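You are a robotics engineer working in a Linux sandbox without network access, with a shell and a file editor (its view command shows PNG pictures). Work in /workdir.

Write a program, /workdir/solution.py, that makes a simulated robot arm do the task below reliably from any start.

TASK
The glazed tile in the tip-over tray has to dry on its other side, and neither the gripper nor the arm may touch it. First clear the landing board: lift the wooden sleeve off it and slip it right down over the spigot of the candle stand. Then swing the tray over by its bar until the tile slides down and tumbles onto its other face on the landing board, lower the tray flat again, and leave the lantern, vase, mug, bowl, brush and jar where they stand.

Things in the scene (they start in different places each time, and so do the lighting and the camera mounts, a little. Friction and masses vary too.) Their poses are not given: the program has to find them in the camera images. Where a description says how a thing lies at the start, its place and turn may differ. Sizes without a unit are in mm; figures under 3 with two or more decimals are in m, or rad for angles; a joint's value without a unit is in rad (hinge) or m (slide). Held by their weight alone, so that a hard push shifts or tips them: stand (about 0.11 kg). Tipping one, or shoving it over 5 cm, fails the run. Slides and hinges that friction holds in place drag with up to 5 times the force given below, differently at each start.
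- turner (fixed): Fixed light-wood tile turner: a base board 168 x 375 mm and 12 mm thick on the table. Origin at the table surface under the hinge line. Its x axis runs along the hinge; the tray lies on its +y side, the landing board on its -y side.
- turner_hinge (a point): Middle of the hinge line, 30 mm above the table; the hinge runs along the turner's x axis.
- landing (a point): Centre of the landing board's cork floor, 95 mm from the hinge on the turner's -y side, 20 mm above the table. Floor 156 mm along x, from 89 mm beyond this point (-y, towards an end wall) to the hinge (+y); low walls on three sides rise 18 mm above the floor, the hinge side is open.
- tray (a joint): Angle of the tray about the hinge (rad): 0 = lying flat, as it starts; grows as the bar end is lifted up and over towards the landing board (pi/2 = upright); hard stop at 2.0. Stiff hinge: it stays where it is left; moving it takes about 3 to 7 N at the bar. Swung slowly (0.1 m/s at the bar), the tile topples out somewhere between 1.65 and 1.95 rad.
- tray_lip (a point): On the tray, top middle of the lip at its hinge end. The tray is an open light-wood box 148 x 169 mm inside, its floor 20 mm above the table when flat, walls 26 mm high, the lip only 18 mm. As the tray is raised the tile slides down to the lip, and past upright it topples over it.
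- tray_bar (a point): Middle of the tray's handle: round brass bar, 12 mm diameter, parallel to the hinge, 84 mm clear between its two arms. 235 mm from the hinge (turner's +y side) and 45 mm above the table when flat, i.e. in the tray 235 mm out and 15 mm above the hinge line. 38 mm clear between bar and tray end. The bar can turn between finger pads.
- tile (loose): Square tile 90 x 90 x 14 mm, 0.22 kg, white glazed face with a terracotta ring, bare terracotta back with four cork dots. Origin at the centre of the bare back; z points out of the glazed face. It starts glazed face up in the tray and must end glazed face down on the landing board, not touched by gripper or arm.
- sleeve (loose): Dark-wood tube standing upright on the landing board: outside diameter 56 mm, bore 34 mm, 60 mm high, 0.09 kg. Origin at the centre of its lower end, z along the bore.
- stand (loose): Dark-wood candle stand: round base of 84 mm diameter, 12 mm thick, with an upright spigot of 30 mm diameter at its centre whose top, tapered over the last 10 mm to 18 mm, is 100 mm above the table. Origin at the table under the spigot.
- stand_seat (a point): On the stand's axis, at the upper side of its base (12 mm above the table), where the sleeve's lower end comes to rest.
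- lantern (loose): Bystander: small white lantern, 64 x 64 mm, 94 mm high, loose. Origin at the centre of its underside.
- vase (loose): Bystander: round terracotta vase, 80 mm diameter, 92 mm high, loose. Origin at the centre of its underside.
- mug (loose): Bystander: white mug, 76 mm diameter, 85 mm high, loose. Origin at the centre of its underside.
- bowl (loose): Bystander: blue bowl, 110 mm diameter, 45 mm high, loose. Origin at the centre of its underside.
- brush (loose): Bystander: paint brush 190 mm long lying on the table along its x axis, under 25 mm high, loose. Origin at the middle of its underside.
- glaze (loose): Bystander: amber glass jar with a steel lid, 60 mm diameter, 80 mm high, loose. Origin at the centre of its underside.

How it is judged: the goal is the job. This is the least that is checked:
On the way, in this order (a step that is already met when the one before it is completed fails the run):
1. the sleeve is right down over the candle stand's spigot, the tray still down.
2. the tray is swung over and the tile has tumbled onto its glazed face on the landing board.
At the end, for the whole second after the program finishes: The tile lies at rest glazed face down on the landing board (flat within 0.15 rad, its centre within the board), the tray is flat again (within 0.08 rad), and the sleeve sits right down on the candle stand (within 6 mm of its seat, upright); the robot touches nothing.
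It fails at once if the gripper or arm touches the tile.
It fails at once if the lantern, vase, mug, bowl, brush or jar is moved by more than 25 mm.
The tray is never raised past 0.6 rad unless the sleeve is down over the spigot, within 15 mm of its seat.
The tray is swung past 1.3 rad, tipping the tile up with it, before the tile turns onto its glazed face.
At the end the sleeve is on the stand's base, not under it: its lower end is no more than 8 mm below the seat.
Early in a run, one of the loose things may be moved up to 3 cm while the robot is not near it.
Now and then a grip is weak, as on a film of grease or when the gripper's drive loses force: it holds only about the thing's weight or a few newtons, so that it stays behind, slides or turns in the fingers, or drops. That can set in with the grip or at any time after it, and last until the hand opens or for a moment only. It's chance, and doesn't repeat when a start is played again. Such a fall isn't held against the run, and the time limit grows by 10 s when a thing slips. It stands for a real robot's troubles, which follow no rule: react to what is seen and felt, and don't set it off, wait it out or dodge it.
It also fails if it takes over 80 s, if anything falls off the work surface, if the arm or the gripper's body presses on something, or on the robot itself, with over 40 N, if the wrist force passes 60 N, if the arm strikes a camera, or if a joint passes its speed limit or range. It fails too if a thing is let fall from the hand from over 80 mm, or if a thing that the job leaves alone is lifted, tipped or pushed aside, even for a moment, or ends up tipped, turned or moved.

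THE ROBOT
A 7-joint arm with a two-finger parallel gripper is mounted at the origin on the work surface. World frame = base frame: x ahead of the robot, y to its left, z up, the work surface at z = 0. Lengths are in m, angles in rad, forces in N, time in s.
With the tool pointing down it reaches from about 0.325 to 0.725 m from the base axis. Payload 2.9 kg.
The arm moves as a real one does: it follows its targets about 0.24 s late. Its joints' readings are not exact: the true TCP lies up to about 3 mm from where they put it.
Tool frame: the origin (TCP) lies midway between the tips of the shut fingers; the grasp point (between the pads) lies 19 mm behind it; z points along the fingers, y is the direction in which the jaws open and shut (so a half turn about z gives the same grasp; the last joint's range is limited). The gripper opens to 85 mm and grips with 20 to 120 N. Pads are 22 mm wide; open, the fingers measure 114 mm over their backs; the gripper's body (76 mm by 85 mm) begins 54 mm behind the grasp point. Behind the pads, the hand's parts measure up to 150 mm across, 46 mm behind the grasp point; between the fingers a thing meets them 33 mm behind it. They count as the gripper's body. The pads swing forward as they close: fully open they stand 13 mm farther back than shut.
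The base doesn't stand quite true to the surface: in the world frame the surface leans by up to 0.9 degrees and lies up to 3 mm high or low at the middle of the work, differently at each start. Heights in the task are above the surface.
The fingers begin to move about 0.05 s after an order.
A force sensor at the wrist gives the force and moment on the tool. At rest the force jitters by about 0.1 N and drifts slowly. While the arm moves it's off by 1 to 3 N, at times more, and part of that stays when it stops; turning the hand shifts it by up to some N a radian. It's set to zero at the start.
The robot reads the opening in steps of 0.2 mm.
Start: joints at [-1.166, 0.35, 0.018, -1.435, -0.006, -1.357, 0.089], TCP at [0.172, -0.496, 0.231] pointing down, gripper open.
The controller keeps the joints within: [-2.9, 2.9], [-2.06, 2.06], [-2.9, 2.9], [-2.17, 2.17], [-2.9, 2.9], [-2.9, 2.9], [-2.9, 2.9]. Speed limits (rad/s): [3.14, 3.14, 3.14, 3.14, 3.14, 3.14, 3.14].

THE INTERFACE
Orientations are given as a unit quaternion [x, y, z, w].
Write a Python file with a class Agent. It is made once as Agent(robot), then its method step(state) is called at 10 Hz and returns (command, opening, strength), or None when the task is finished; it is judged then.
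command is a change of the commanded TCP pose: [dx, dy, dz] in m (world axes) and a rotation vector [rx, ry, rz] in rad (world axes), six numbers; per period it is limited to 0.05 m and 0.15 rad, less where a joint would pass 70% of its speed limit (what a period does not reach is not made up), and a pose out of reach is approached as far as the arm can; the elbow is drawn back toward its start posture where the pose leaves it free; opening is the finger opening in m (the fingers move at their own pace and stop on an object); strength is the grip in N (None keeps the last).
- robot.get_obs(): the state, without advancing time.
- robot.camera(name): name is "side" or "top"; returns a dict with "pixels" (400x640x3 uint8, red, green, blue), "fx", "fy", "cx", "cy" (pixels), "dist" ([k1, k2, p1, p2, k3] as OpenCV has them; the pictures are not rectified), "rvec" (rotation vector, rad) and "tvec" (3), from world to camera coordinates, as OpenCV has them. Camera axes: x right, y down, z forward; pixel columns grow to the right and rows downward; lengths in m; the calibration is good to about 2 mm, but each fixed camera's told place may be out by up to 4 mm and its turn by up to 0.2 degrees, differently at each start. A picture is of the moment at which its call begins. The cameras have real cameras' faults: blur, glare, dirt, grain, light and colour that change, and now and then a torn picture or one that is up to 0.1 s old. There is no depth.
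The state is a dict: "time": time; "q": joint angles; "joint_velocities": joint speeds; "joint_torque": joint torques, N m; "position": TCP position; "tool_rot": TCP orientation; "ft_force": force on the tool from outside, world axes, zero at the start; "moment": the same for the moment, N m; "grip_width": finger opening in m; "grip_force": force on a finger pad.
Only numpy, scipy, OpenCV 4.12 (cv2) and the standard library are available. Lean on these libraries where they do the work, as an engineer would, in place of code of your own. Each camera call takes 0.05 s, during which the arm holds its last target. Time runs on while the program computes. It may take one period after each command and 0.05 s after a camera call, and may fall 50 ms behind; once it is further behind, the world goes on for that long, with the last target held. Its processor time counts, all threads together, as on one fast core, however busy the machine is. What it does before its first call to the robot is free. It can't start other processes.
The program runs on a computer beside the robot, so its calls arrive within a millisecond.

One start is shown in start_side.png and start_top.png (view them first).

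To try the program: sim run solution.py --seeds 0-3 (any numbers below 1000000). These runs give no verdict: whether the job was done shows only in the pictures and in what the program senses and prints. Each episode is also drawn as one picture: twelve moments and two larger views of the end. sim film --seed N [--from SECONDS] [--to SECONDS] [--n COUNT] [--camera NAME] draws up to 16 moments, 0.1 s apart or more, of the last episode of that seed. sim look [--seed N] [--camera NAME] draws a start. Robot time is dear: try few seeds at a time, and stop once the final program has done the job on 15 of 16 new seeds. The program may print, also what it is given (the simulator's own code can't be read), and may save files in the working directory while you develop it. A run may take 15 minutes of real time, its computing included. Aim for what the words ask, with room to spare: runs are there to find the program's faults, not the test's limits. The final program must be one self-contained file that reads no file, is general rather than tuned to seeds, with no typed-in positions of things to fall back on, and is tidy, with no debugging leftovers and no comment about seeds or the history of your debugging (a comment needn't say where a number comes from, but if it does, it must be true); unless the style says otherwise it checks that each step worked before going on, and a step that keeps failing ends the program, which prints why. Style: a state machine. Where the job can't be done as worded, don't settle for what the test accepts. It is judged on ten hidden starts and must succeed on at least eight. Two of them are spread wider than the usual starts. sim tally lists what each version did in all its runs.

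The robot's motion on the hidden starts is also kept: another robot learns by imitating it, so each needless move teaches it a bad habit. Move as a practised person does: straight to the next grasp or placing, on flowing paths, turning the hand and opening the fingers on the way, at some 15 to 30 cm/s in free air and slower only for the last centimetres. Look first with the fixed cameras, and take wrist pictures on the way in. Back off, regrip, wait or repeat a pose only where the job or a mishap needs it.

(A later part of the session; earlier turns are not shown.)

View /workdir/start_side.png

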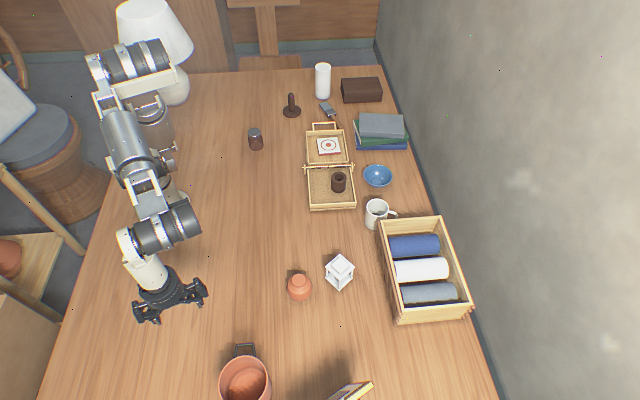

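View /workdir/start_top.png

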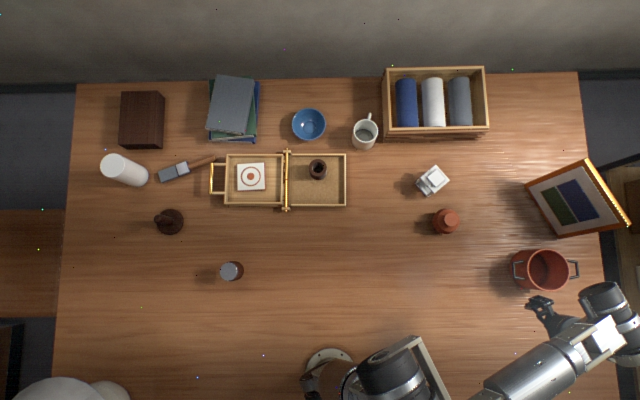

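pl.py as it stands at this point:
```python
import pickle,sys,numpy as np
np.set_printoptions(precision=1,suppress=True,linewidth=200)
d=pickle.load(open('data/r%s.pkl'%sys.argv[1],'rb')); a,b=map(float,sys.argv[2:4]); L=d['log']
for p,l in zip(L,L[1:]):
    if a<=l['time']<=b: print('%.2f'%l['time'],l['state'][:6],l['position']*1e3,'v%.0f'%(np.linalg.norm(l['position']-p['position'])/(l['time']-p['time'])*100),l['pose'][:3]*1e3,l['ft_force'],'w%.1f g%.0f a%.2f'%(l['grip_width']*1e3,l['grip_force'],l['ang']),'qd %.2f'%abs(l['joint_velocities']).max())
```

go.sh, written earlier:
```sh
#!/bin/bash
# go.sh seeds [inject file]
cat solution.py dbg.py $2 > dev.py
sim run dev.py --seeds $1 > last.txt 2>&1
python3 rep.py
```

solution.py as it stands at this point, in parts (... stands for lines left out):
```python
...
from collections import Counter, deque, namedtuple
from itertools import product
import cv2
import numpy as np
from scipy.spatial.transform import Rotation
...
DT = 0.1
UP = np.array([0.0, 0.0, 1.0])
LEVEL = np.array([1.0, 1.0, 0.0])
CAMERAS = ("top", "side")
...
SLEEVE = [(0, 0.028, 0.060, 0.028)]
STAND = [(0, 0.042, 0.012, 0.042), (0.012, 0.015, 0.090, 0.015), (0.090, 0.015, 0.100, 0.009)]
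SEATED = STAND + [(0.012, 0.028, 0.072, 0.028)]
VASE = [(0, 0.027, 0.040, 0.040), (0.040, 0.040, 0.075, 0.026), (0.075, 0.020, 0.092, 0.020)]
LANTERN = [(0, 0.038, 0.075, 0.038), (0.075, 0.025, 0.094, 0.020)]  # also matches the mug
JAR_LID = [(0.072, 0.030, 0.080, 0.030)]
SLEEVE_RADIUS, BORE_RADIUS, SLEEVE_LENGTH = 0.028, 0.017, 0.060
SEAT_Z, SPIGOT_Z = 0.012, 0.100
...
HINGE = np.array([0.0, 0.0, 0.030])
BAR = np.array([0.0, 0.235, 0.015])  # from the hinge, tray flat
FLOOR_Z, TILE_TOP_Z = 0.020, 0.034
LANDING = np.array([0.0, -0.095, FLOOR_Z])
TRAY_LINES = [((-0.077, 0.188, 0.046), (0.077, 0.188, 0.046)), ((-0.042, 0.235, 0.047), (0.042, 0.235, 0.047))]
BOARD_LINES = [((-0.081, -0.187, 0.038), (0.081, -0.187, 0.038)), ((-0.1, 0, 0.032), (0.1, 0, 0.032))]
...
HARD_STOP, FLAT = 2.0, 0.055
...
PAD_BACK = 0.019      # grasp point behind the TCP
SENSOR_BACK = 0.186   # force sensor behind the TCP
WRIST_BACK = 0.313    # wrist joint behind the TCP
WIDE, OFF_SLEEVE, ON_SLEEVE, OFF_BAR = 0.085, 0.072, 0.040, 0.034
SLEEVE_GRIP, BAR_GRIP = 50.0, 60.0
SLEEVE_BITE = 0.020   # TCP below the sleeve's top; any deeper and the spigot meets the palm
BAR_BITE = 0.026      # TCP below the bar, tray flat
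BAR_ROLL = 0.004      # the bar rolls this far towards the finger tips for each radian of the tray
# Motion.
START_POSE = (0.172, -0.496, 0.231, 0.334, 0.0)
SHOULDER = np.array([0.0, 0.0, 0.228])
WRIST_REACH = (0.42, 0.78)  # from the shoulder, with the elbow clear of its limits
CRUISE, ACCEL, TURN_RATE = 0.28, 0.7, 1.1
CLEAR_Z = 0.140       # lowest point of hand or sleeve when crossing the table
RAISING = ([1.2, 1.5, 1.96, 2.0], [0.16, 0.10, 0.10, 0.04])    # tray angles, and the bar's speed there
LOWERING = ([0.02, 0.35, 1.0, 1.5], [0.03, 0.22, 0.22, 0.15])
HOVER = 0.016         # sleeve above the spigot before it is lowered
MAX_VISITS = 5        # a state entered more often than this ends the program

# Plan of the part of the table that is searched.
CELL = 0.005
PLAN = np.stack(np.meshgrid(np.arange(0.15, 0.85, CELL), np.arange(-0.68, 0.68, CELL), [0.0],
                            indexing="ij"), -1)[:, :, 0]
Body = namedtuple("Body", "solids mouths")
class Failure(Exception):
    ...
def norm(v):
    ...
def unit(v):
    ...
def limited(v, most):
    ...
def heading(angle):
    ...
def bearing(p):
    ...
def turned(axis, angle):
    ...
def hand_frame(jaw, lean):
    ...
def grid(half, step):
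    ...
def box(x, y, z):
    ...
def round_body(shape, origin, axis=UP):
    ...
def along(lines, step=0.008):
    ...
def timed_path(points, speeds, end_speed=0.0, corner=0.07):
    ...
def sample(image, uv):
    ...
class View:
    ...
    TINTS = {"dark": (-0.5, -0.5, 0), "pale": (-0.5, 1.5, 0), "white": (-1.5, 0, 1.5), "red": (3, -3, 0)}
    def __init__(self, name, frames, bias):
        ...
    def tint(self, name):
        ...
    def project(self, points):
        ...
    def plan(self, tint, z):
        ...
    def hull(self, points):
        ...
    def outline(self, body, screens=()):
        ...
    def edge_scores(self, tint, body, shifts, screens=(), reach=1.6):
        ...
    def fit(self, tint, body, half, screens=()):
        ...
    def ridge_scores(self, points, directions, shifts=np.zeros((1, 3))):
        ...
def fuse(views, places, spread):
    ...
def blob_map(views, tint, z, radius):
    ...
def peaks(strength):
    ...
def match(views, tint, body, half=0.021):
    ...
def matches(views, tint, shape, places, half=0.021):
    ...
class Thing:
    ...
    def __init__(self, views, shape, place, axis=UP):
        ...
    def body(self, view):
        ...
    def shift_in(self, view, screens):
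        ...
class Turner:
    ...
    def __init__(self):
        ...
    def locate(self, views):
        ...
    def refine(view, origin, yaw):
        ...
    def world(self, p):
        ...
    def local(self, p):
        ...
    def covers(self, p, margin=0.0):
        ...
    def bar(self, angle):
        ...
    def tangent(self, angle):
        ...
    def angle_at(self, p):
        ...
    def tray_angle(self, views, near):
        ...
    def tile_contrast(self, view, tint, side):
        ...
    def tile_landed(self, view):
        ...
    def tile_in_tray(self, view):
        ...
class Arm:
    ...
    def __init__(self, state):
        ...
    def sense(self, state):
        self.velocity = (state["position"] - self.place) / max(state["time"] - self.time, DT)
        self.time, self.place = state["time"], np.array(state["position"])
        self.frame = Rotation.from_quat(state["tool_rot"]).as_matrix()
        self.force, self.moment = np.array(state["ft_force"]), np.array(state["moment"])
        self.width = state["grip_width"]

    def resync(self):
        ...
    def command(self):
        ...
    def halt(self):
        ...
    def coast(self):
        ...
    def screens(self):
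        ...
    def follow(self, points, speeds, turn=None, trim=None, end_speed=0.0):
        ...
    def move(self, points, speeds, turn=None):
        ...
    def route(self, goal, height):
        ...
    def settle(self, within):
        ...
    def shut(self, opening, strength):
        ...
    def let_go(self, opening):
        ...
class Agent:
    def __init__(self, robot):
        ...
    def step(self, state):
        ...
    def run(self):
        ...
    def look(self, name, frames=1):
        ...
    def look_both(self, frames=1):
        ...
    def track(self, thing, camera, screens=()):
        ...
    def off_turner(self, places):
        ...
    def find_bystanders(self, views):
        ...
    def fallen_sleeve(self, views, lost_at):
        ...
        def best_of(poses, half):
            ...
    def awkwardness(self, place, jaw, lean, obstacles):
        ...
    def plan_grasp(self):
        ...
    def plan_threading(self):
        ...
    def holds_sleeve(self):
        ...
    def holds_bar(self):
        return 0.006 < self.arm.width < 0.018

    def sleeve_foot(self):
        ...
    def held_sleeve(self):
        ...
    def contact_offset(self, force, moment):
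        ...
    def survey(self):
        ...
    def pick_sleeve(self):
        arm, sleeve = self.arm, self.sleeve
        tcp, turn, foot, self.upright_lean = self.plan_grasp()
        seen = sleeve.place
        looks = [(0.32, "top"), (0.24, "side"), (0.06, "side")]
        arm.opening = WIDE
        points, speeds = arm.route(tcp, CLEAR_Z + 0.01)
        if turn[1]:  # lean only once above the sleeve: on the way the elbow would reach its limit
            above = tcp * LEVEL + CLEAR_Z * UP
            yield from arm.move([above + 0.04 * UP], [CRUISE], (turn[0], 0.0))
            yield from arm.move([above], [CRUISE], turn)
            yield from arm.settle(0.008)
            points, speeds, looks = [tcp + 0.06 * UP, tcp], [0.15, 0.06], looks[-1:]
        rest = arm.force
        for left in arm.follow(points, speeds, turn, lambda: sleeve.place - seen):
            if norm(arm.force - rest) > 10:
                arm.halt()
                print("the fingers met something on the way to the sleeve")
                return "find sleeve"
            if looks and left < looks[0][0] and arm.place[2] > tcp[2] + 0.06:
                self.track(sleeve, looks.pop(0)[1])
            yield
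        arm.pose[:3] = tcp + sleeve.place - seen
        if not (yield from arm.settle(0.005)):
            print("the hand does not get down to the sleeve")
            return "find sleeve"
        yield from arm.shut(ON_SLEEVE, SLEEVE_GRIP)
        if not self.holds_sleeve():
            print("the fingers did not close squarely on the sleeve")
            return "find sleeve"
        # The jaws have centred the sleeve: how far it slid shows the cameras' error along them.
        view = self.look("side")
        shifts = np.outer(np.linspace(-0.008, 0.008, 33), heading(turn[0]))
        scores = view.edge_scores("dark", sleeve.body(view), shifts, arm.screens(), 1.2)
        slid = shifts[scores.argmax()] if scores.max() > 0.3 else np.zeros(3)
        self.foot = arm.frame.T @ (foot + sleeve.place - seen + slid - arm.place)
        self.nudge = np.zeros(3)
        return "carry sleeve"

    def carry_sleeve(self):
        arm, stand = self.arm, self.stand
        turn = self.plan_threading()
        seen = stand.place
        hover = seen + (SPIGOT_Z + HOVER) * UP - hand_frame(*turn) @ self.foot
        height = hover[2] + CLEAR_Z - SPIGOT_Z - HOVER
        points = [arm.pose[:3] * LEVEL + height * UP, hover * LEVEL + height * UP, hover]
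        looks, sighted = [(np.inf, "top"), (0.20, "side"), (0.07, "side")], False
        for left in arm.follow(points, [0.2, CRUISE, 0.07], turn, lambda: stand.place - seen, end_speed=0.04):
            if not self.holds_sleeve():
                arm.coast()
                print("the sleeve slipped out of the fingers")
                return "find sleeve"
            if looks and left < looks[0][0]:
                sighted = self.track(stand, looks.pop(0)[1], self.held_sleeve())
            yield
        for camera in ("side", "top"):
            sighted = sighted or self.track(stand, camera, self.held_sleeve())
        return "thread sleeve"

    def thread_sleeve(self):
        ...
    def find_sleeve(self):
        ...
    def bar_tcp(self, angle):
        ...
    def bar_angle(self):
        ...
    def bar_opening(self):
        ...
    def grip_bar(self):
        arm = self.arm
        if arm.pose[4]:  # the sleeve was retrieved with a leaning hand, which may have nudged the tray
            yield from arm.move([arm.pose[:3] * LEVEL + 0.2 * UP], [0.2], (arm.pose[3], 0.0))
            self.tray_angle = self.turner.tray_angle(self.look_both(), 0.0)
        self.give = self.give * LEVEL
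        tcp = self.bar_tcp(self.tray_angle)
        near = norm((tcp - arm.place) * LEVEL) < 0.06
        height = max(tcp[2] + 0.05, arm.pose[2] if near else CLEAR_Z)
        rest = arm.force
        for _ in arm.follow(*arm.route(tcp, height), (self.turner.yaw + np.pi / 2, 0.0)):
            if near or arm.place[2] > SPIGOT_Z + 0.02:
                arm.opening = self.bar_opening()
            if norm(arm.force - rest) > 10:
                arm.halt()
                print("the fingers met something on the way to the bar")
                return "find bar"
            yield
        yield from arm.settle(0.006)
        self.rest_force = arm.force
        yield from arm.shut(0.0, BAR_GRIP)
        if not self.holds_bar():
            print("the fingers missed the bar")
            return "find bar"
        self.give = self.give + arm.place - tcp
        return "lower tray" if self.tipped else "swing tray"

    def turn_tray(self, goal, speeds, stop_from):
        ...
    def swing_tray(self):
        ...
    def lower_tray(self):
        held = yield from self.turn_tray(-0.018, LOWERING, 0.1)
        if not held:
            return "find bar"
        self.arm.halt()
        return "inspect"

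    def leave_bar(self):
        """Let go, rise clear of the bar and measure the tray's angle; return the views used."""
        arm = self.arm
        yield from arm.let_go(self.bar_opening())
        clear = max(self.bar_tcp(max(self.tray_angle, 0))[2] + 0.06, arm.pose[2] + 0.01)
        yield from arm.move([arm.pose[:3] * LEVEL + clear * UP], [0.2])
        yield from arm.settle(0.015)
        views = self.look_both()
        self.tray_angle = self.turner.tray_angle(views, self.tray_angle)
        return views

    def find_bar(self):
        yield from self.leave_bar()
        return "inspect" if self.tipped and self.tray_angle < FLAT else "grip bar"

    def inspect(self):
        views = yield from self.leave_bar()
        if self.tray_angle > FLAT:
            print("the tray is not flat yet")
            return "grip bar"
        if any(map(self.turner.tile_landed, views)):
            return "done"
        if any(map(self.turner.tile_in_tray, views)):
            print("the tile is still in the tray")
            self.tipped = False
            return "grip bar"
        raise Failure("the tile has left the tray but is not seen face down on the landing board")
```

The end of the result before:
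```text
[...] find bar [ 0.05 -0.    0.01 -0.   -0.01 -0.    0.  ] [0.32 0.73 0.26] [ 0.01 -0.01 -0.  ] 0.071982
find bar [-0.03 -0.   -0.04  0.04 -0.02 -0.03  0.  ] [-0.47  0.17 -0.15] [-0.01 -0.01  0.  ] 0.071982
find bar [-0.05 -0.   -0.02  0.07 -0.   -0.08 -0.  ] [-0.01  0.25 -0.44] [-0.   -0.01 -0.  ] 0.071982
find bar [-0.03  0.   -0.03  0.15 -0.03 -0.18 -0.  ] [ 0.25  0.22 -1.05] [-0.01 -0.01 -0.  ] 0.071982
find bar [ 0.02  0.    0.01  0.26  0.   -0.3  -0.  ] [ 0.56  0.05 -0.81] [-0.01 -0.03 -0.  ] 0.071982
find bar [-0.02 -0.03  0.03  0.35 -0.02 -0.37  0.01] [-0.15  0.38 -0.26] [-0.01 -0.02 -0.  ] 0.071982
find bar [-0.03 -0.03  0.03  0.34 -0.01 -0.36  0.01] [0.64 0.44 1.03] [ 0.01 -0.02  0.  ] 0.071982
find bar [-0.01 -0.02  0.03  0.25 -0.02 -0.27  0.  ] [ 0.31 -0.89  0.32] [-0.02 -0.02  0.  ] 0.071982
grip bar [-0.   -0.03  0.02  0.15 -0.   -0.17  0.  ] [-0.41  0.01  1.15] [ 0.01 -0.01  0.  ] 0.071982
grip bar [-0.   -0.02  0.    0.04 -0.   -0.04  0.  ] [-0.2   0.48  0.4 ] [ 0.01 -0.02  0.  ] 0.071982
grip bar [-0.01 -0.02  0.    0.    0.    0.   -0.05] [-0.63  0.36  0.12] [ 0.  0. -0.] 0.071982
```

```bash
cd /workdir; ./go.sh 111,113,115,116,117 inj1.py | cut -c1-1800 | sed -E 's/\| t[0-9.]+ track [a-z]+ [a-z]+ (None|\[[^]]*\]) //g'
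```

```text
seed 111: ran (23.88 s, 0.53 s of it while the program computed)
  peaks : {'wrist_N': 32.47, 'joint_speed': 0.54}
    0.0 s  survey | 0.0 s  pick sleeve | 4.0 s  carry sleeve | the sleeve slipped out of the fingers | 5.4 s  find sleeve | fallen (array([ 530.3, -316.3,   22.1]), array([-99. ,  14.1,   0. ]), [0.3, 0.3]) | fallen (array([ 529.6, -316.1,   22.3]), array([-99. ,  14.1,   0. ]), [0.3, 0.3]) | 9.3 s  pick sleeve | the fingers met something on the way to the sleeve | 14.7 s  find sleeve | fallen None | fallen None | 22.1 s  stopped: the sleeve is not seen at rest anywhere within reach

seed 113: ran (36.49 s, 0.34 s of it while the program computed)
  peaks : {'wrist_N': 58.8, 'joint_speed': 0.49}
    0.0 s  survey | 0.0 s  pick sleeve | 3.5 s  carry sleeve | the sleeve slipped out of the fingers | 4.7 s  find sleeve | fallen (array([534.2, -89.7,  49.5]), array([ -2.9, 100. ,   0. ]), [0.39, 0.37]) | fallen (array([534.2, -89.7,  49.5]), array([ -2.9, 100. ,   0. ]), [0.39, 0.36]) | 8.3 s  pick sleeve | 14.1 s  carry sleeve | 17.1 s  thread sleeve | 19.8 s  grip bar | tray seen 0.39 near 0.00 | 24.5 s  swing tray | the bar slipped out of the fingers | 25.6 s  find bar | tray seen 0.95 near 0.83 | 26.3 s  grip bar | 28.0 s  swing tray | tile red side 0.56 | 30.6 s  lower tray | 34.1 s  inspect | tray seen 0.00 near -0.00 | tile red top 0.51 | 35.0 s  done
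    thread: end z 51.8 foot [-27.    0.8  22. ] jaw 3.17 stand [43.6 43.7] Fmax high [0.8 1.5 0.9] Fmax [ 7.4  1.9 10.5]
    swing tray give [-0.4  2.7 -1. ] [-0.2  1.8 -1.3] ang 1.97 Fmax 17    lower tray give [-0.2  1.8 -1.4] [-0.2  1.8  0.3] ang 0.01 Fmax 27
seed 115: stopped at 33.85 s: the force at the wrist passed 60 N (33.85 s, 0.37 s of it while the program computed)
  peaks : {'wrist_N': 60.89, 'joint_speed': 0.48}
seed 116: ran (30.0 s, 0.15 s of it while the program computed)
  peaks : {'wrist_N': 15.72, 'joint_speed': 0.38}
    0.0 s  survey | 0.0 s  pick sleeve | 3.7 s  carry sleeve | the sleeve slipped out of the fingers | 4.3 s  find sleeve | 5.0 s  pick sleeve | 6.7 s  carry sleeve | 10.1 s  thread sleeve | 12.7 s  grip bar | 16.8 s  swing tray | tile red side 0.47 | 20.8 s  lower tray | the bar slipped out of the fingers | 22.2 s  find bar | tray seen 1.19 near 1.35 | 23.4 s  grip bar | 25.1 s  lower tray | 27.6 s  inspect | tray seen 0.00 near -0.01 | tile red top 0.30 | 28.5 s  done
    thread: end z 50.7 foot [-0.4  1.6 41. ] jaw 0.20 stand [56.9 47.1] Fmax high [0.7 0.6 1.4] Fmax [ 2.9  1.8 12.7]
    swing tray give [-0.1 -0.   0.9] [-0.2  1.  -1.2] ang 1.96 Fmax 18    lower tray give [-0.2  1.  -1.4] [ 0.  -0.6  2.6] ang -0.01 Fmax 18
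seed 117: ran (33.07 s, 0.47 s of it while the program computed)
  peaks : {'wrist_N': 27.69, 'joint_speed': 0.45}
    0.0 s  survey | 0.0 s  pick sleeve | 4.0 s  carry sleeve | the sleeve slipped out of the fingers | 5.6 s  find sleeve | fallen (array([511.9,  36.8,  25. ]), array([  0.,   0., 100.]), [0.3, 0.36]) | 8.1 s  pick sleeve | 11.8 s  carry sleeve | 13.8 s  thread sleeve | 16.7 s  grip bar | 20.4 s  swing tray | tile red side 0.66 | 24.4 s  lower tray | the bar slipped out of the fingers | 27.1 s  find bar | tray seen 0.27 near 0.28 | 28.2 s  grip bar | 29.6 s  lower tray | 30.7 s  inspect | tray seen 0.00 near 0.01 | tile red top 0.69 | 31.6 s  done
    thread: end z 44.4 foot [-0.8  0.5 41.4] jaw 0.20 stand [50.2 28.8] Fmax high [0.7 0.7 0.7] Fmax [ 4.8  1.1 16.9]
    swing tray give [0.3 0.  1.1] [ 0.2 -0.8 -1.7] ang 1.97 Fmax 17    lower tray give [ 0.2 -0.7 -1.8] [0.8 0.2 1.2] ang 0.02 Fmax 27
seed 111 drawn, picture: /workdir/pics/film_79_111.png
seed 113 drawn, picture: /workdir/pics/film_79_113.png
seed 115 drawn, picture: /workdir/pics/film_79_115.png
seed 116 drawn, picture: /workdir/pics/film_79_116.png
seed 117 drawn, picture: /workdir/pics/film_79_117.png
```

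```bash
cd /workdir; grep -A22 -E "seed 115:" last.txt | cut -c1-160|head -22; python3 pl.py 113 12 15.6;  python3 pl.py 113 0 36 | awk -F'[][]' '{split($6,a," "); if (a[1]^2+a[2]^2+a[3]^2>600) print}'; sim film --seed 113 --from 12.5 --to 16 --n 8
```

View /workdir/pics/film_79_115.png

View /workdir/pics/film_79_111.png

```text
seed 115: stopped at 33.85 s: the force at the wrist passed 60 N (33.85 s, 0.37 s of it while the program computed)
  peaks (forces smoothed over 0.04 s; joint_speed as a share of its limit): {'wrist_N': 60.89, 'joint_speed': 0.48}
  printed:
      0.0 s  survey
      0.0 s  pick sleeve
      3.7 s  carry sleeve
    the sleeve slipped out of the fingers
      5.2 s  find sleeve
       fallen (array([ 421.6, -409.3,   30.3]), array([ -2.9, 100. ,   0. ]), [0.35, 0.35])
       fallen (array([ 418.6, -409. ,   29.9]), array([ 7.1, 99.7,  0. ]), [0.36, 0.35])
      9.1 s  pick sleeve
     15.8 s  carry sleeve
     19.2 s  thread sleeve
     21.5 s  grip bar
     27.1 s  swing tray
     31.1 s  lower tray
    the bar slipped out of the fingers
     33.1 s  find bar
seed 116: ran (30.0 s, 0.15 s of it while the program computed)
  peaks (forces smoothed over 0.04 s; joint_speed as a share of its limit): {'wrist_N': 15.72, 'joint_speed': 0.38}
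  printed:
      0.0 s  survey
12.09 pick s [536.2 -47.5 143.1] v3 [533.2 -55.4 140. ] [-1.2 -0.   0.3] w85.0 g0 a0.00 qd 0.33
12.19 pick s [536.1 -48.2 141.6] v2 [533.2 -55.4 136.5] [-1.   0.3  0.7] w85.0 g0 a0.00 qd 0.15
12.34 pick s [534.7 -52.2 140.9] v3 [533.4 -55.4 118.9] [-0.8 -0.6  1.2] w85.0 g0 a0.00 qd 0.05
12.44 pick s [533.9 -54.  139.6] v2 [533.4 -55.4 106.6] [-1.1 -0.4  1.8] w85.0 g0 a0.00 qd 0.07
12.54 pick s [533.1 -55.2 133.3] v7 [533.4 -55.4  96.5] [-1.  -0.5  1.5] w85.0 g0 a0.00 qd 0.17
12.64 pick s [533.2 -55.3 122.6] v11 [533.4 -55.4  88.3] [-0.  -1.3  1.3] w85.0 g0 a0.00 qd 0.19
12.74 pick s [533.3 -55.3 111.7] v11 [533.4 -55.4  81.4] [-0.9  0.2  1.4] w85.0 g0 a0.00 qd 0.18
12.84 pick s [533.3 -55.3 101.7] v10 [533.4 -55.4  75.4] [-1.3 -0.2  1. ] w85.0 g0 a0.00 qd 0.16
12.94 pick s [533.4 -55.3  93. ] v9 [533.4 -55.4  69.4] [-1.5 -0.6  0.7] w85.0 g0 a0.00 qd 0.13
13.04 pick s [533.5 -55.2  85.5] v7 [533.4 -55.4  63.4] [-1.  -0.2  0.6] w85.0 g0 a0.00 qd 0.12
13.14 pick s [533.5 -55.2  78.8] v7 [533.4 -55.4  57.4] [-0.2 -0.3  1.2] w85.0 g0 a0.00 qd 0.11
13.24 pick s [533.5 -55.1  72.4] v6 [533.4 -55.4  51.4] [-1.  -0.1  0.7] w85.0 g0 a0.00 qd 0.10
13.34 pick s [533.5 -55.1  66.2] v6 [533.4 -55.4  45.6] [-1.2  0.3  1.1] w85.0 g0 a0.00 qd 0.10
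13.44 pick s [533.5 -55.3  60.1] v6 [533.4 -55.4  44.3] [-0.4 -0.4  0.1] w85.0 g0 a0.00 qd 0.10
13.54 pick s [533.4 -55.5  54.2] v6 [533.4 -55.4  44.3] [-1.  -0.6  0.9] w85.0 g0 a0.00 qd 0.09
13.64 pick s [533.3 -55.6  49.7] v5 [533.4 -55.4  44.3] [-1.1 -0.4  0.6] w85.0 g0 a0.00 qd 0.06
13.74 pick s [533.3 -55.5  47. ] v3 [533.4 -55.4  44.3] [-1.  -0.3  0.8] w85.0 g0 a0.00 qd 0.03
13.84 pick s [533.4 -55.4  45.6] v1 [533.4 -55.4  44.3] [-1.2 -0.5  0.6] w79.4 g0 a0.00 qd 0.01
13.94 pick s [533.4 -55.4  45. ] v1 [533.4 -55.4  44.3] [-0.8 -0.4  0.7] w65.8 g0 a0.00 qd 0.01
14.04 pick s [532.  -55.3  45.4] v1 [533.4 -55.4  44.3] [-11.5  10.8  13.9] w57.5 g52 a0.00 qd 0.08
14.14 carry  [532.  -55.2  45.4] v0 [533.4 -55.4  47.8] [-8.9  6.8 10.2] w57.5 g51 a0.00 qd 0.00
14.34 carry  [532.  -55.2  45.4] v0 [533.4 -55.4  66.1] [-8.7  6.4  9.9] w57.5 g51 a0.00 qd 0.00
14.44 carry  [532.  -55.1  45.4] v0 [533.4 -55.4  85.7] [-8.1  5.8  9.4] w57.5 g51 a0.00 qd 0.01
14.54 carry  [531.9 -55.   46.5] v1 [533.4 -55.4 105.7] [ -0.1  -1.8 -10.7] w56.9 g54 a0.00 qd 0.36
14.64 carry  [532.2 -56.3  54.9] v9 [533.2 -53.7 126.1] [  6.8  -1.6 -21.2] w55.6 g56 a0.00 qd 0.26
14.74 carry  [532.3 -60.6  72.4] v18 [531.8 -46.8 146.5] [ 12.5 -16.9 -28.1] w55.4 g58 a0.00 qd 0.28
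14.84 carry  [532.4 -67.5  90.9] v20 [528.9 -32.2 163.3] [ 26.4 -37.2 -45.8] w55.2 g63 a0.00 qd 0.24
14.94 carry  [530.2 -61.1 116.4] v26 [524.5 -10.1 173.1] [ 2.8 -2.3  1.2] w55.1 g55 a0.00 qd 0.40
15.04 carry  [530.6 -49.6 136.1] v23 [519.3  16.2 175.5] [-0.7 -1.8  0.3] w55.1 g55 a0.00 qd 0.42
15.14 carry  [527.6 -41.9 152.1] v18 [514.   43.2 175.5] [-0.7 -1.9 -0.5] w55.1 g55 a0.00 qd 0.34
15.24 carry  [524.3 -23.1 162.4] v22 [508.7  70.2 175.5] [-0.7 -1.1 -0.6] w55.1 g55 a0.00 qd 0.42
15.34 carry  [520.1   1.2 167.6] v25 [503.3  97.3 175.5] [-0.  -0.6 -0.8] w55.1 g55 a0.00 qd 0.51
15.44 carry  [515.1  28.7 169.8] v28 [498.  124.3 175.5] [-0.1 -1.4  1.1] w55.1 g55 a0.00 qd 0.59
15.54 carry  [509.9  53.9 171.3] v26 [492.6 151.3 175.5] [-0.3 -3.3  1.4] w55.1 g55 a0.00 qd 0.66
14.74 carry  [532.3 -60.6  72.4] v18 [531.8 -46.8 146.5] [ 12.5 -16.9 -28.1] w55.4 g58 a0.00 qd 0.28
14.84 carry  [532.4 -67.5  90.9] v20 [528.9 -32.2 163.3] [ 26.4 -37.2 -45.8] w55.2 g63 a0.00 qd 0.24
32.19 lower  [487.1 -89.3 235.3] v20 [480.9 -13.7 200. ] [-4.2 -0.6 25.1] w10.4 g65 a1.22 qd 0.38
32.29 lower  [485.4 -69.3 228. ] v21 [479.2   3.6 186. ] [-7.1  2.4 26.3] w10.4 g66 a1.13 qd 0.40
picture: /workdir/pics/part_1_113.png
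```

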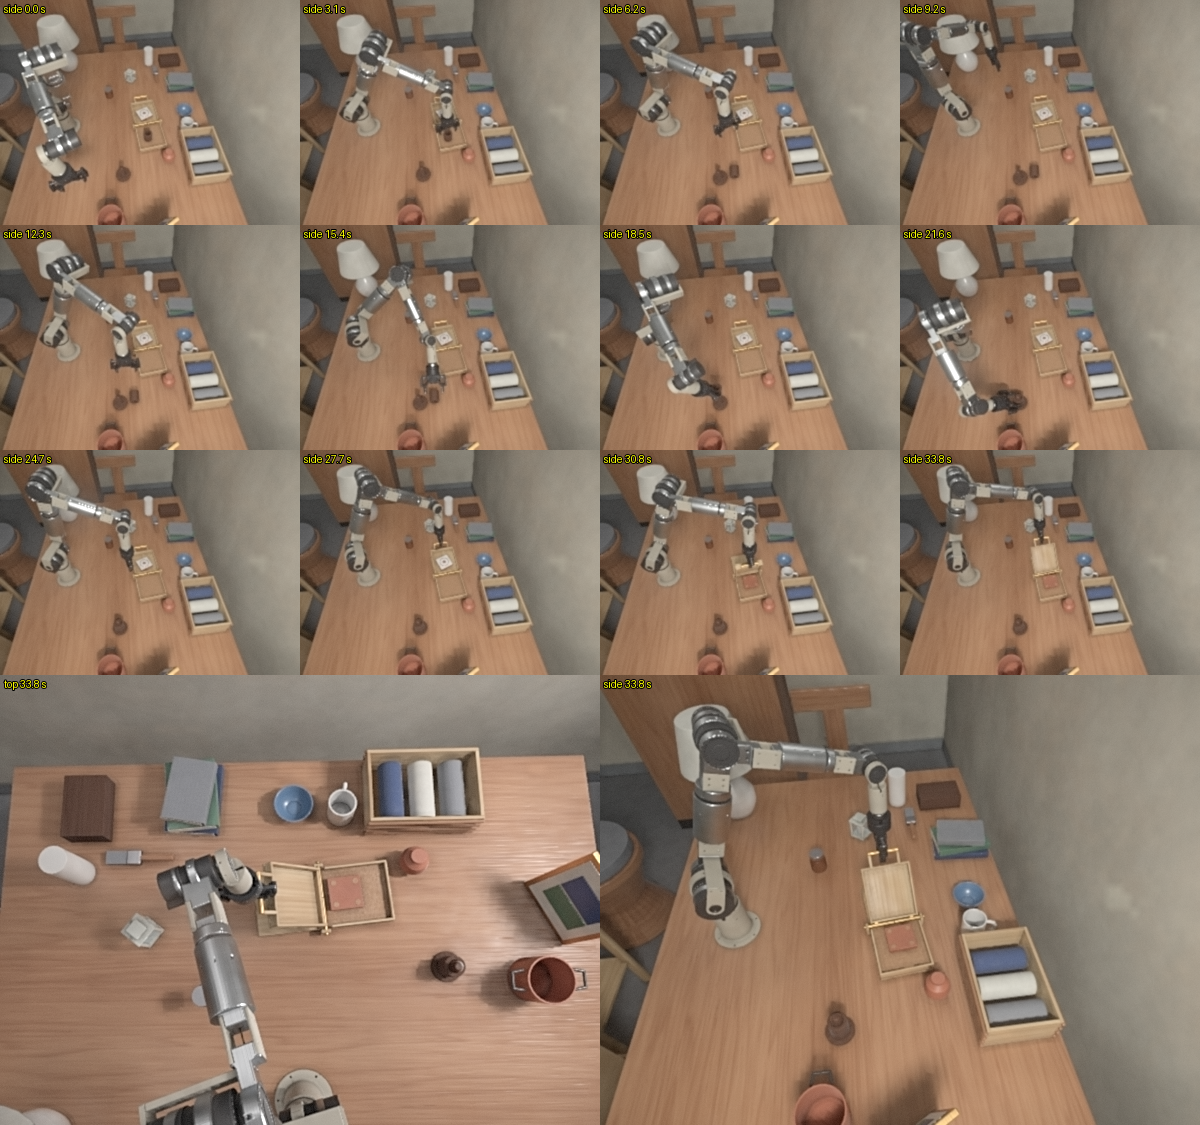

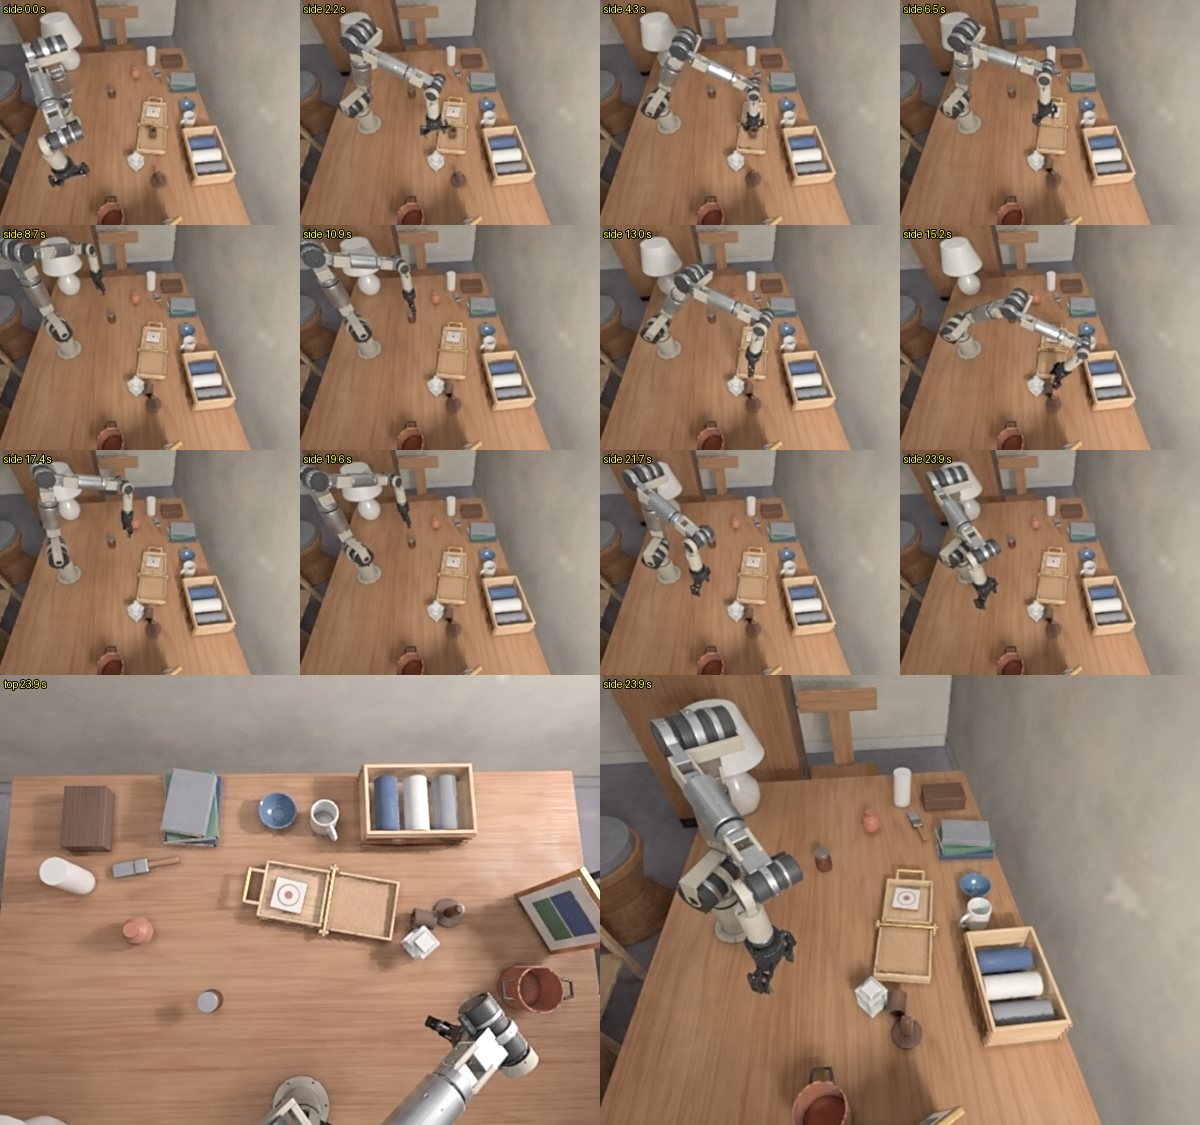

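```bash
cd /workdir; cat > p10.py <<'E'
exec(open('ed.py').read())
rep('self.width = state["grip_width"]','self.width, self.squeeze = state["grip_width"], state["grip_force"]')
rep("return 0.006 < self.arm.width < 0.018","return 0.006 < self.arm.width < 0.018 and self.arm.squeeze > 10")
rep("[0.03, 0.22, 0.22, 0.15]","[0.03, 0.19, 0.19, 0.15]")
a=s.index("    def leave_bar"); b=s.index("        if self.tray_angle > FLAT")
s=s[:a]+'''    def find_bar(self):
        """After a miss or a slip: ease the fingers off the bar, which may have slid in deep, and look for it."""
        arm = self.arm
        arm.opening = self.bar_opening()
        clear = self.bar_tcp(self.tray_angle)[2] + 0.06
        for tick in range(40):
            yield
            force = arm.force - self.rest_force
            arm.pose[:3] += limited(3e-4 * (force - limited(force, 3)), 0.005)
            if tick > 2 and norm(force) < 10:
                if arm.place[2] > clear - 0.015:
                    break
                arm.pose[2] = min(arm.pose[2] + 0.008, arm.place[2] + 0.03, clear)
        else:
            raise Failure("the fingers do not come clear of the bar")
        self.tray_angle = self.turner.tray_angle(self.look_both(), self.tray_angle)
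        return "inspect" if self.tipped and self.tray_angle < FLAT else "grip bar"

    def inspect(self):
        """Let go, rise clear of the bar and check the tray and the tile."""
        arm = self.arm
        yield from arm.let_go(OFF_BAR)
        yield from arm.move([arm.pose[:3] * LEVEL + (self.bar_tcp(0.0)[2] + 0.06) * UP], [0.15])
        yield from arm.settle(0.015)
        views = self.look_both()
        self.tray_angle = self.turner.tray_angle(views, 0.0)
'''+s[b:]
rep('''        rest = arm.force
        for _ in arm.follow(*arm.route''','''        self.rest_force = arm.force
        for _ in arm.follow(*arm.route''')
rep('''            if norm(arm.force - rest) > 10:
                arm.halt()
                print("the fingers met something on the way to the bar")''','''            if norm(arm.force - self.rest_force) > 10:
                arm.halt()
                print("the fingers met something on the way to the bar")''')
rep('''        for left in arm.follow(points, [0.2, CRUISE, 0.07], turn, lambda: stand.place - seen, end_speed=0.04):
''','''        speeds = [0.08 if self.upright_lean else 0.2, CRUISE, 0.07]
        for left in arm.follow(points, speeds, turn, lambda: stand.place - seen, end_speed=0.04):
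            if norm(arm.force) > 25:
                arm.halt()
                print("the hand is caught on something")
                return "find sleeve"
''')
open('solution.py','w').write(s)
E
python3 p10.py; cat > inj3.py <<'E'
_I={}
def INJECT(s,st,state,o):
    k=int(s.turner.origin[0]*1e5)%5 if s.turner.origin is not None else 0
    _I.setdefault(state,st['time']); dt=st['time']-_I[state]
    if state=='lower tray' and 1.3+.3*k<dt<1.6+.3*k: return o[0],.022,o[2]
    if state=='swing tray' and .3+.7*k<dt<.6+.7*k: return o[0],.022,o[2]
    if state=='thread sleeve' and 'n' not in _I:
        _I['n']=1; s.stand.place=s.stand.place+.013*heading(1.3*k); s.machine_note=1
    if state=='carry sleeve' and dt<.05: s.foot=s.foot+s.arm.frame.T@(.013*heading(1.3*k))
    return o
E
sed -i '/thread sleeve/,+1d' inj3.py; ./go.sh 115,118,119,120,121 inj3.py | cut -c1-1800 | sed -E 's/\| t[0-9.]+ track [a-z]+ [a-z]+ (None|\[[^]]*\]) //g'
```

```text
seed 115: ran (31.19 s, 0.19 s of it while the program computed)
  peaks : {'wrist_N': 29.5, 'joint_speed': 0.25}
    0.0 s  survey | 0.0 s  pick sleeve | 3.7 s  carry sleeve | 5.9 s  thread sleeve | the sleeve caught on the spigot | 8.0 s  thread sleeve | 10.6 s  grip bar | 14.8 s  swing tray | the bar slipped out of the fingers | 15.2 s  find bar | tray seen 0.03 near 0.02 | 16.1 s  grip bar | 17.5 s  swing tray | tile red side 0.48 | 21.4 s  lower tray | the bar slipped out of the fingers | 22.9 s  find bar | tray seen 1.20 near 1.36 | 24.4 s  grip bar | 26.1 s  lower tray | 28.8 s  inspect | tray seen 0.00 near 0.00 | tile red top 0.39 | 29.7 s  done
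    thread: end z 51.6 foot [ -0.4 -11.   41.6] jaw 0.20 stand [ 33.7 -39.6] Fmax high [ 3.4  4.4 29.9] Fmax [ 3.4  4.4 29.9]
    swing tray give [-1.8  4.2  0.4] [-1.5  4.8 -1.1] ang 1.95 Fmax 16    lower tray give [-1.5  4.8 -1.2] [-1.3  3.5  1.3] ang -0.01 Fmax 17
seed 118: ran (31.96 s, 0.16 s of it while the program computed)
  peaks : {'wrist_N': 21.82, 'joint_speed': 0.35}
    0.0 s  survey | 0.0 s  pick sleeve | 4.2 s  carry sleeve | 6.8 s  thread sleeve | the sleeve caught on the spigot | 9.1 s  thread sleeve | 11.9 s  grip bar | 15.4 s  swing tray | the bar slipped out of the fingers | 17.3 s  find bar | tray seen 1.10 near 0.98 | 18.3 s  grip bar | 19.9 s  swing tray | tile red side 0.63 | 22.3 s  lower tray | the bar slipped out of the fingers | 24.4 s  find bar | tray seen 0.78 near 0.92 | 26.1 s  grip bar | 27.7 s  lower tray | 29.6 s  inspect | tray seen 0.00 near 0.00 | tile red top 0.57 | 30.5 s  done
    thread: end z 52.4 foot [-9.6  8.2 40.7] jaw 0.20 stand [42.3 43.8] Fmax high [ 3.1  2.2 23.8] Fmax [ 3.1  2.2 23.8]
    swing tray give [-2.4  1.7  1.5] [-2.3  1.6 -1.7] ang 1.98 Fmax 14    lower tray give [-2.3  1.6 -1.9] [-3.9  1.9  0.7] ang 0.01 Fmax 19
seed 119: ran (33.66 s, 0.21 s of it while the program computed)
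  peaks : {'wrist_N': 33.76, 'joint_speed': 0.22}
    0.0 s  survey | 0.0 s  pick sleeve | 4.0 s  carry sleeve | 6.0 s  thread sleeve | the sleeve caught on the spigot | 8.1 s  thread sleeve | 10.9 s  grip bar | 14.6 s  swing tray | the bar slipped out of the fingers | 17.8 s  find bar | tray seen 1.71 near 1.67 | 19.1 s  grip bar | 20.8 s  swing tray | tile red side 0.60 | 21.9 s  lower tray | the bar slipped out of the fingers | 24.6 s  find bar | tray seen 0.57 near 0.35 | 28.2 s  grip bar | 29.8 s  lower tray | 31.3 s  inspect | tray seen 0.00 near 0.00 | tile red top 0.34 | 32.2 s  done
    thread: end z 48.2 foot [12.  -3.2 41.2] jaw 0.20 stand [ 34.8 -23. ] Fmax high [ 3.2  6.2 28.1] Fmax [ 3.7  6.2 29.7]
    swing tray give [-1.1 -2.4  0.9] [-2.5 -8.1 -1.1] ang 1.93 Fmax 15    lower tray give [-2.5 -8.  -1.3] [-1.  -1.9  1.2] ang 0.03 Fmax 26
seed 120: ran (39.58 s, 0.23 s of it while the program computed)
  peaks : {'wrist_N': 26.15, 'joint_speed': 0.41}
    0.0 s  survey | 0.0 s  pick sleeve | 3.9 s  carry sleeve | 7.4 s  thread sleeve | the sleeve caught on the spigot | 9.6 s  thread sleeve | the sleeve caught on the spigot | 11.7 s  thread sleeve | the sleeve caught on the spigot | 13.6 s  thread sleeve | the sleeve caught on the spigot | 15.8 s  thread sleeve | 18.7 s  grip bar | 22.8 s  swing tray | the bar slipped out of the fingers | 24.7 s  find bar | tray seen 1.07 near 0.95 | 25.6 s  grip bar | 27.3 s  swing tray | tile red side 0.57 | 29.7 s  lower tray | the bar slipped out of the fingers | 31.8 s  find bar | tray seen 0.74 near 0.93 | 33.5 s  grip bar | 35.2 s  lower tray | 37.2 s  inspect | tray seen 0.00 near 0.00 | tile red top 0.47 | 38.1 s  done
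    thread: end z 46.0 foot [-9.1 14.5 41.3] jaw 0.20 stand [46.7 48. ] Fmax high [ 4.4  5.5 26.1] Fmax [ 4.4  5.5 26.1]
    swing tray give [-1.   8.7  2. ] [-0.9  8.7  0.4] ang 1.98 Fmax 20    lower tray give [-0.9  8.7  0.4] [-0.8  8.3  0.6] ang -0.01 Fmax 13
seed 121: ran (39.19 s, 0.19 s of it while the program computed)
  peaks : {'wrist_N': 30.02, 'joint_speed': 0.25}
    0.0 s  survey | 0.0 s  pick sleeve | 3.6 s  carry sleeve | 5.7 s  thread sleeve | the sleeve caught on the spigot | 7.8 s  thread sleeve | the sleeve caught on the spigot | 9.7 s  thread sleeve | the sleeve caught on the spigot | 11.6 s  thread sleeve | the sleeve caught on the spigot | 13.5 s  thread sleeve | 16.6 s  grip bar | 20.7 s  swing tray | the bar slipped out of the fingers | 24.0 s  find bar | tray seen 1.76 near 1.72 | 25.4 s  grip bar | 27.1 s  swing tray | tile red side 0.35 | 28.1 s  lower tray | the bar slipped out of the fingers | 30.8 s  find bar | tray seen 0.49 near 0.39 | 34.0 s  grip bar | 35.4 s  lower tray | 36.8 s  inspect | tray seen 0.00 near 0.00 | tile red top 0.49 | 37.7 s  done
    thread: end z 49.6 foot [11.9  1.7 41.4] jaw 0.20 stand [ 49.1 -43.8] Fmax high [ 4.   8.6 30.9] Fmax [ 4.   8.6 30.9]
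    swing tray give [0.1 5.6 1.9] [ 0.4  1.2 -0.4] ang 1.96 Fmax 19    lower tray give [ 0.4  1.3 -0.6] [0.4 5.9 1.1] ang 0.03 Fmax 22
seed 115 drawn, picture: /workdir/pics/film_84_115.png
seed 118 drawn, picture: /workdir/pics/film_84_118.png
seed 119 drawn, picture: /workdir/pics/film_84_119.png
seed 120 drawn, picture: /workdir/pics/film_84_120.png
seed 121 drawn, picture: /workdir/pics/film_84_121.png
```

```bash
cd /workdir; python3 - <<'E'
import pickle; from solution import *
np.set_printoptions(precision=1,suppress=True,linewidth=200)
for s in (120,121):
  d=pickle.load(open('data/r%d.pkl'%s,'rb')); T=[l for l in d['log'] if l['state']=='thread sleeve']; print([t for t in d['txt'] if 'stand' in t])
  f0,m0=T[3]['ft_force'],T[3]['moment']
  for l in T:
    F=l['ft_force']-f0;M=l['moment']-m0; R=Rotation.from_quat(l['tool_rot']).as_matrix()
    if F[2]>3:
        m=M-np.cross(R@(l['foot']+SENSOR_BACK*UP),F)
        print('%.1f'%l['time'],(l['position']+R@l['foot']-l['stand'])*1e3,F,'felt',np.array([-m[1],m[0]])/F[2]*1e3)
  print('end',(l['position']+R@l['foot']-l['stand'])*1e3)
E
```

```text
['   t3.9 track stand top [-11.5  20. ]', '   t3.9 track stand top [-11.5  19.5]', '   t6.6 track stand side None', '   t7.1 track stand side [1.  1.5]', '   t9.6 track stand side [0.5 0. ]', '   t11.7 track stand side [0.5 1.5]', '   t13.6 track stand side [0. 0.]', '   t15.8 track stand side [0. 0.]']
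8.4 [ 3.8 -2.5 96.9] [ 0.4 -1.4 12. ] felt [-13.8  13.1]
8.5 [ 4.2 -3.3 96.3] [-3.3 -4.2 22.8] felt [-7.8 12. ]
8.6 [ 4.2 -3.5 96.3] [-2.5 -3.7 22.1] felt [-5.5 13.4]
8.7 [ 4.2 -3.8 96.2] [-1.6 -2.9 20.8] felt [-5.9 15. ]
8.8 [ 4.1 -3.7 96.3] [-1.3 -2.1 17.7] felt [-4.3 13.2]
8.9 [ 4.  -3.4 96.5] [-0.1 -1.1 14.4] felt [-5.7 12.7]
9.0 [ 3.8 -2.9 96.8] [ 0.5 -0.6  8.7] felt [-3.9 21.6]
10.6 [ 3.3  0.5 96.9] [-2.  -3.1 16.1] felt [-11.1  13. ]
10.7 [ 3.6  0.  96.5] [-4.8 -5.8 26.4] felt [-6.7 12.7]
10.8 [ 3.6 -0.  96.5] [-4.5 -5.5 26. ] felt [-5.9 12.3]
10.9 [ 3.6 -0.1 96.5] [-3.9 -5.3 25.7] felt [-7.8 12.2]
11.0 [ 3.6 -0.2 96.5] [-3.3 -4.4 23.4] felt [-7.1 12. ]
11.1 [ 3.5 -0.2 96.6] [-2.6 -3.4 20. ] felt [-5.5 12.9]
11.2 [ 3.4 -0.1 96.8] [-0.5 -1.5 12.9] felt [-7.4 12.9]
12.5 [ 2.1  4.9 97.3] [ 0.3 -3.4 10.9] felt [-13.2  34.2]
12.6 [ 2.7  4.6 96.9] [-3.3 -3.1 18.3] felt [-6.5 10.3]
12.7 [ 2.7  4.6 96.8] [-3.5 -3.1 19.2] felt [-5.5  8.3]
12.8 [ 2.7  4.7 96.9] [-2.9 -3.  19. ] felt [-6.5  7.2]
12.9 [ 2.7  4.6 96.9] [-2.7 -3.  18.9] felt [-5.   8.8]
13.0 [ 2.7  4.6 96.9] [-2.3 -2.8 18.5] felt [-7.9  8.6]
13.1 [ 2.6  4.3 96.9] [-0.4 -1.1 13.1] felt [-9.9  9.3]
14.7 [-0.9  7.8 97. ] [-1.2 -1.2  8.9] felt [ 3.6 13.3]
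14.8 [-0.4  7.7 96.5] [-3.7 -3.8 21.7] felt [-6.2 10. ]
14.9 [-0.4  7.8 96.5] [-3.9 -3.7 21.6] felt [-4.5  9.6]
15.0 [-0.4  7.8 96.5] [-3.7 -3.6 21.7] felt [-4.3  8. ]
15.1 [-0.4  7.5 96.5] [-2.1 -2.9 20.4] felt [-4.6  9.6]
15.2 [-0.4  7.3 96.5] [-1.6 -2.2 18.3] felt [-4.2  9. ]
15.3 [-0.5  7.2 96.7] [ 0.1 -0.7 11.7] felt [-6.7 11. ]
18.5 [-3.6 11.4  9.4] [-3.1 -2.1 12.7] felt [-0.8  6. ]
end [-2.5 12.6  7. ]
['   t3.6 track stand top [-1.  12.5]', '   t3.6 track stand top [-1. 12.]', '   t4.9 track stand side [2.5 2.5]', '   t4.9 track stand side [2.5 2.5]', '   t5.4 track stand side [-1.  0.]', '   t7.8 track stand side [0.5 0. ]', '   t9.7 track stand side [-1.  -0.5]', '   t11.6 track stand side [ 1. -1.]', '   t13.5 track stand side [-0.5  0. ]']
6.8 [  2.8   3.1 103.3] [-1.1  3.8 14. ] felt [0.7 1. ]
6.9 [  2.9   2.9 103.1] [-3.3  7.3 25.4] felt [0.3 2.2]
7.0 [  2.9   2.9 103.1] [-3.4  7.4 25.5] felt [1.6 1.6]
7.1 [  2.8   3.3 103. ] [-1.8  6.9 23.9] felt [3.3 1. ]
7.2 [  2.6   3.3 103. ] [ 0.   4.9 19.1] felt [3.4 6. ]
7.3 [  2.5   3.4 103. ] [ 0.4  3.2 15.3] felt [7.3 8.2]
7.4 [  2.5   3.1 103.2] [1.4 2.1 9.9] felt [ 8.5 12.1]
8.6 [  5.1  -2.  103.4] [-1.6  2.6 12.4] felt [-4.7  7.3]
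8.7 [  5.4  -2.1 102.8] [-3.6  5.8 24.6] felt [0.  5.2]
8.8 [  5.4  -2.1 102.8] [-3.4  5.8 24.6] felt [-0.9  5.4]
8.9 [  5.4  -2.2 102.8] [-3.   6.  24.4] felt [-0.2  4.6]
9.0 [  5.2  -1.8 102.7] [-1.6  5.7 22.9] felt [-1.   3.2]
9.1 [  5.1  -1.6 102.7] [-0.4  5.3 21.8] felt [-1.6  4.2]
9.2 [  5.   -1.6 102.9] [ 0.6  3.  15.1] felt [2.9 9.8]
10.5 [ 10.    2.5 103.5] [-1.1  1.4  8.4] felt [12.3  9.9]
10.6 [ 10.2   2.2 103.2] [-3.   5.1 22.1] felt [-6.9  4.9]
10.7 [ 10.2   2.3 103.2] [-3.2  5.2 22.6] felt [-7.6  5.2]
10.8 [ 10.2   2.3 103.2] [-3.1  5.1 22.5] felt [-8.7  5.6]
10.9 [ 10.2   2.3 103.2] [-3.2  5.3 22.6] felt [-6.9  4.2]
11.0 [ 10.1   2.5 103.1] [-2.   4.8 21.5] felt [-8.1  4.9]
11.1 [  9.9   2.8 103.1] [-0.2  3.2 17.2] felt [-6.6  8.6]
11.2 [ 10.    2.4 103.5] [ 0.6 -0.   5.1] felt [-2.2 35.2]
12.5 [  6.6  -1.2 103.3] [-1.8  3.4 17.1] felt [-5.1 10.6]
12.6 [  6.7  -1.6 103. ] [-3.4  7.6 28.1] felt [-1.6  4. ]
12.7 [  6.7  -1.6 103. ] [-3.2  7.6 28.1] felt [-2.6  4.1]
12.8 [  6.6  -1.4 103. ] [-1.8  7.3 26.9] felt [-2.4  5.5]
12.9 [  6.4  -1.2 103. ] [-0.1  5.7 22.6] felt [-3.   9.5]
13.0 [  6.3  -1.  103.1] [ 0.8  5.1 19.4] felt [-3.9  7.2]
13.1 [  6.2  -1.  103.2] [ 1.6  2.4 12.5] felt [-3.4 14.4]
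14.4 [  2.9  -3.7 103. ] [-2.6  5.3 23. ] felt [ 6.5 12. ]
14.5 [  3.4  -4.2 102.7] [-3.6  7.5 30.7] felt [3.8 6.2]
16.4 [ 2.  -3.4 15.9] [-0.1 -0.3  5.1] felt [10. 54.]
end [ 2.3 -3.1 13.8]
```

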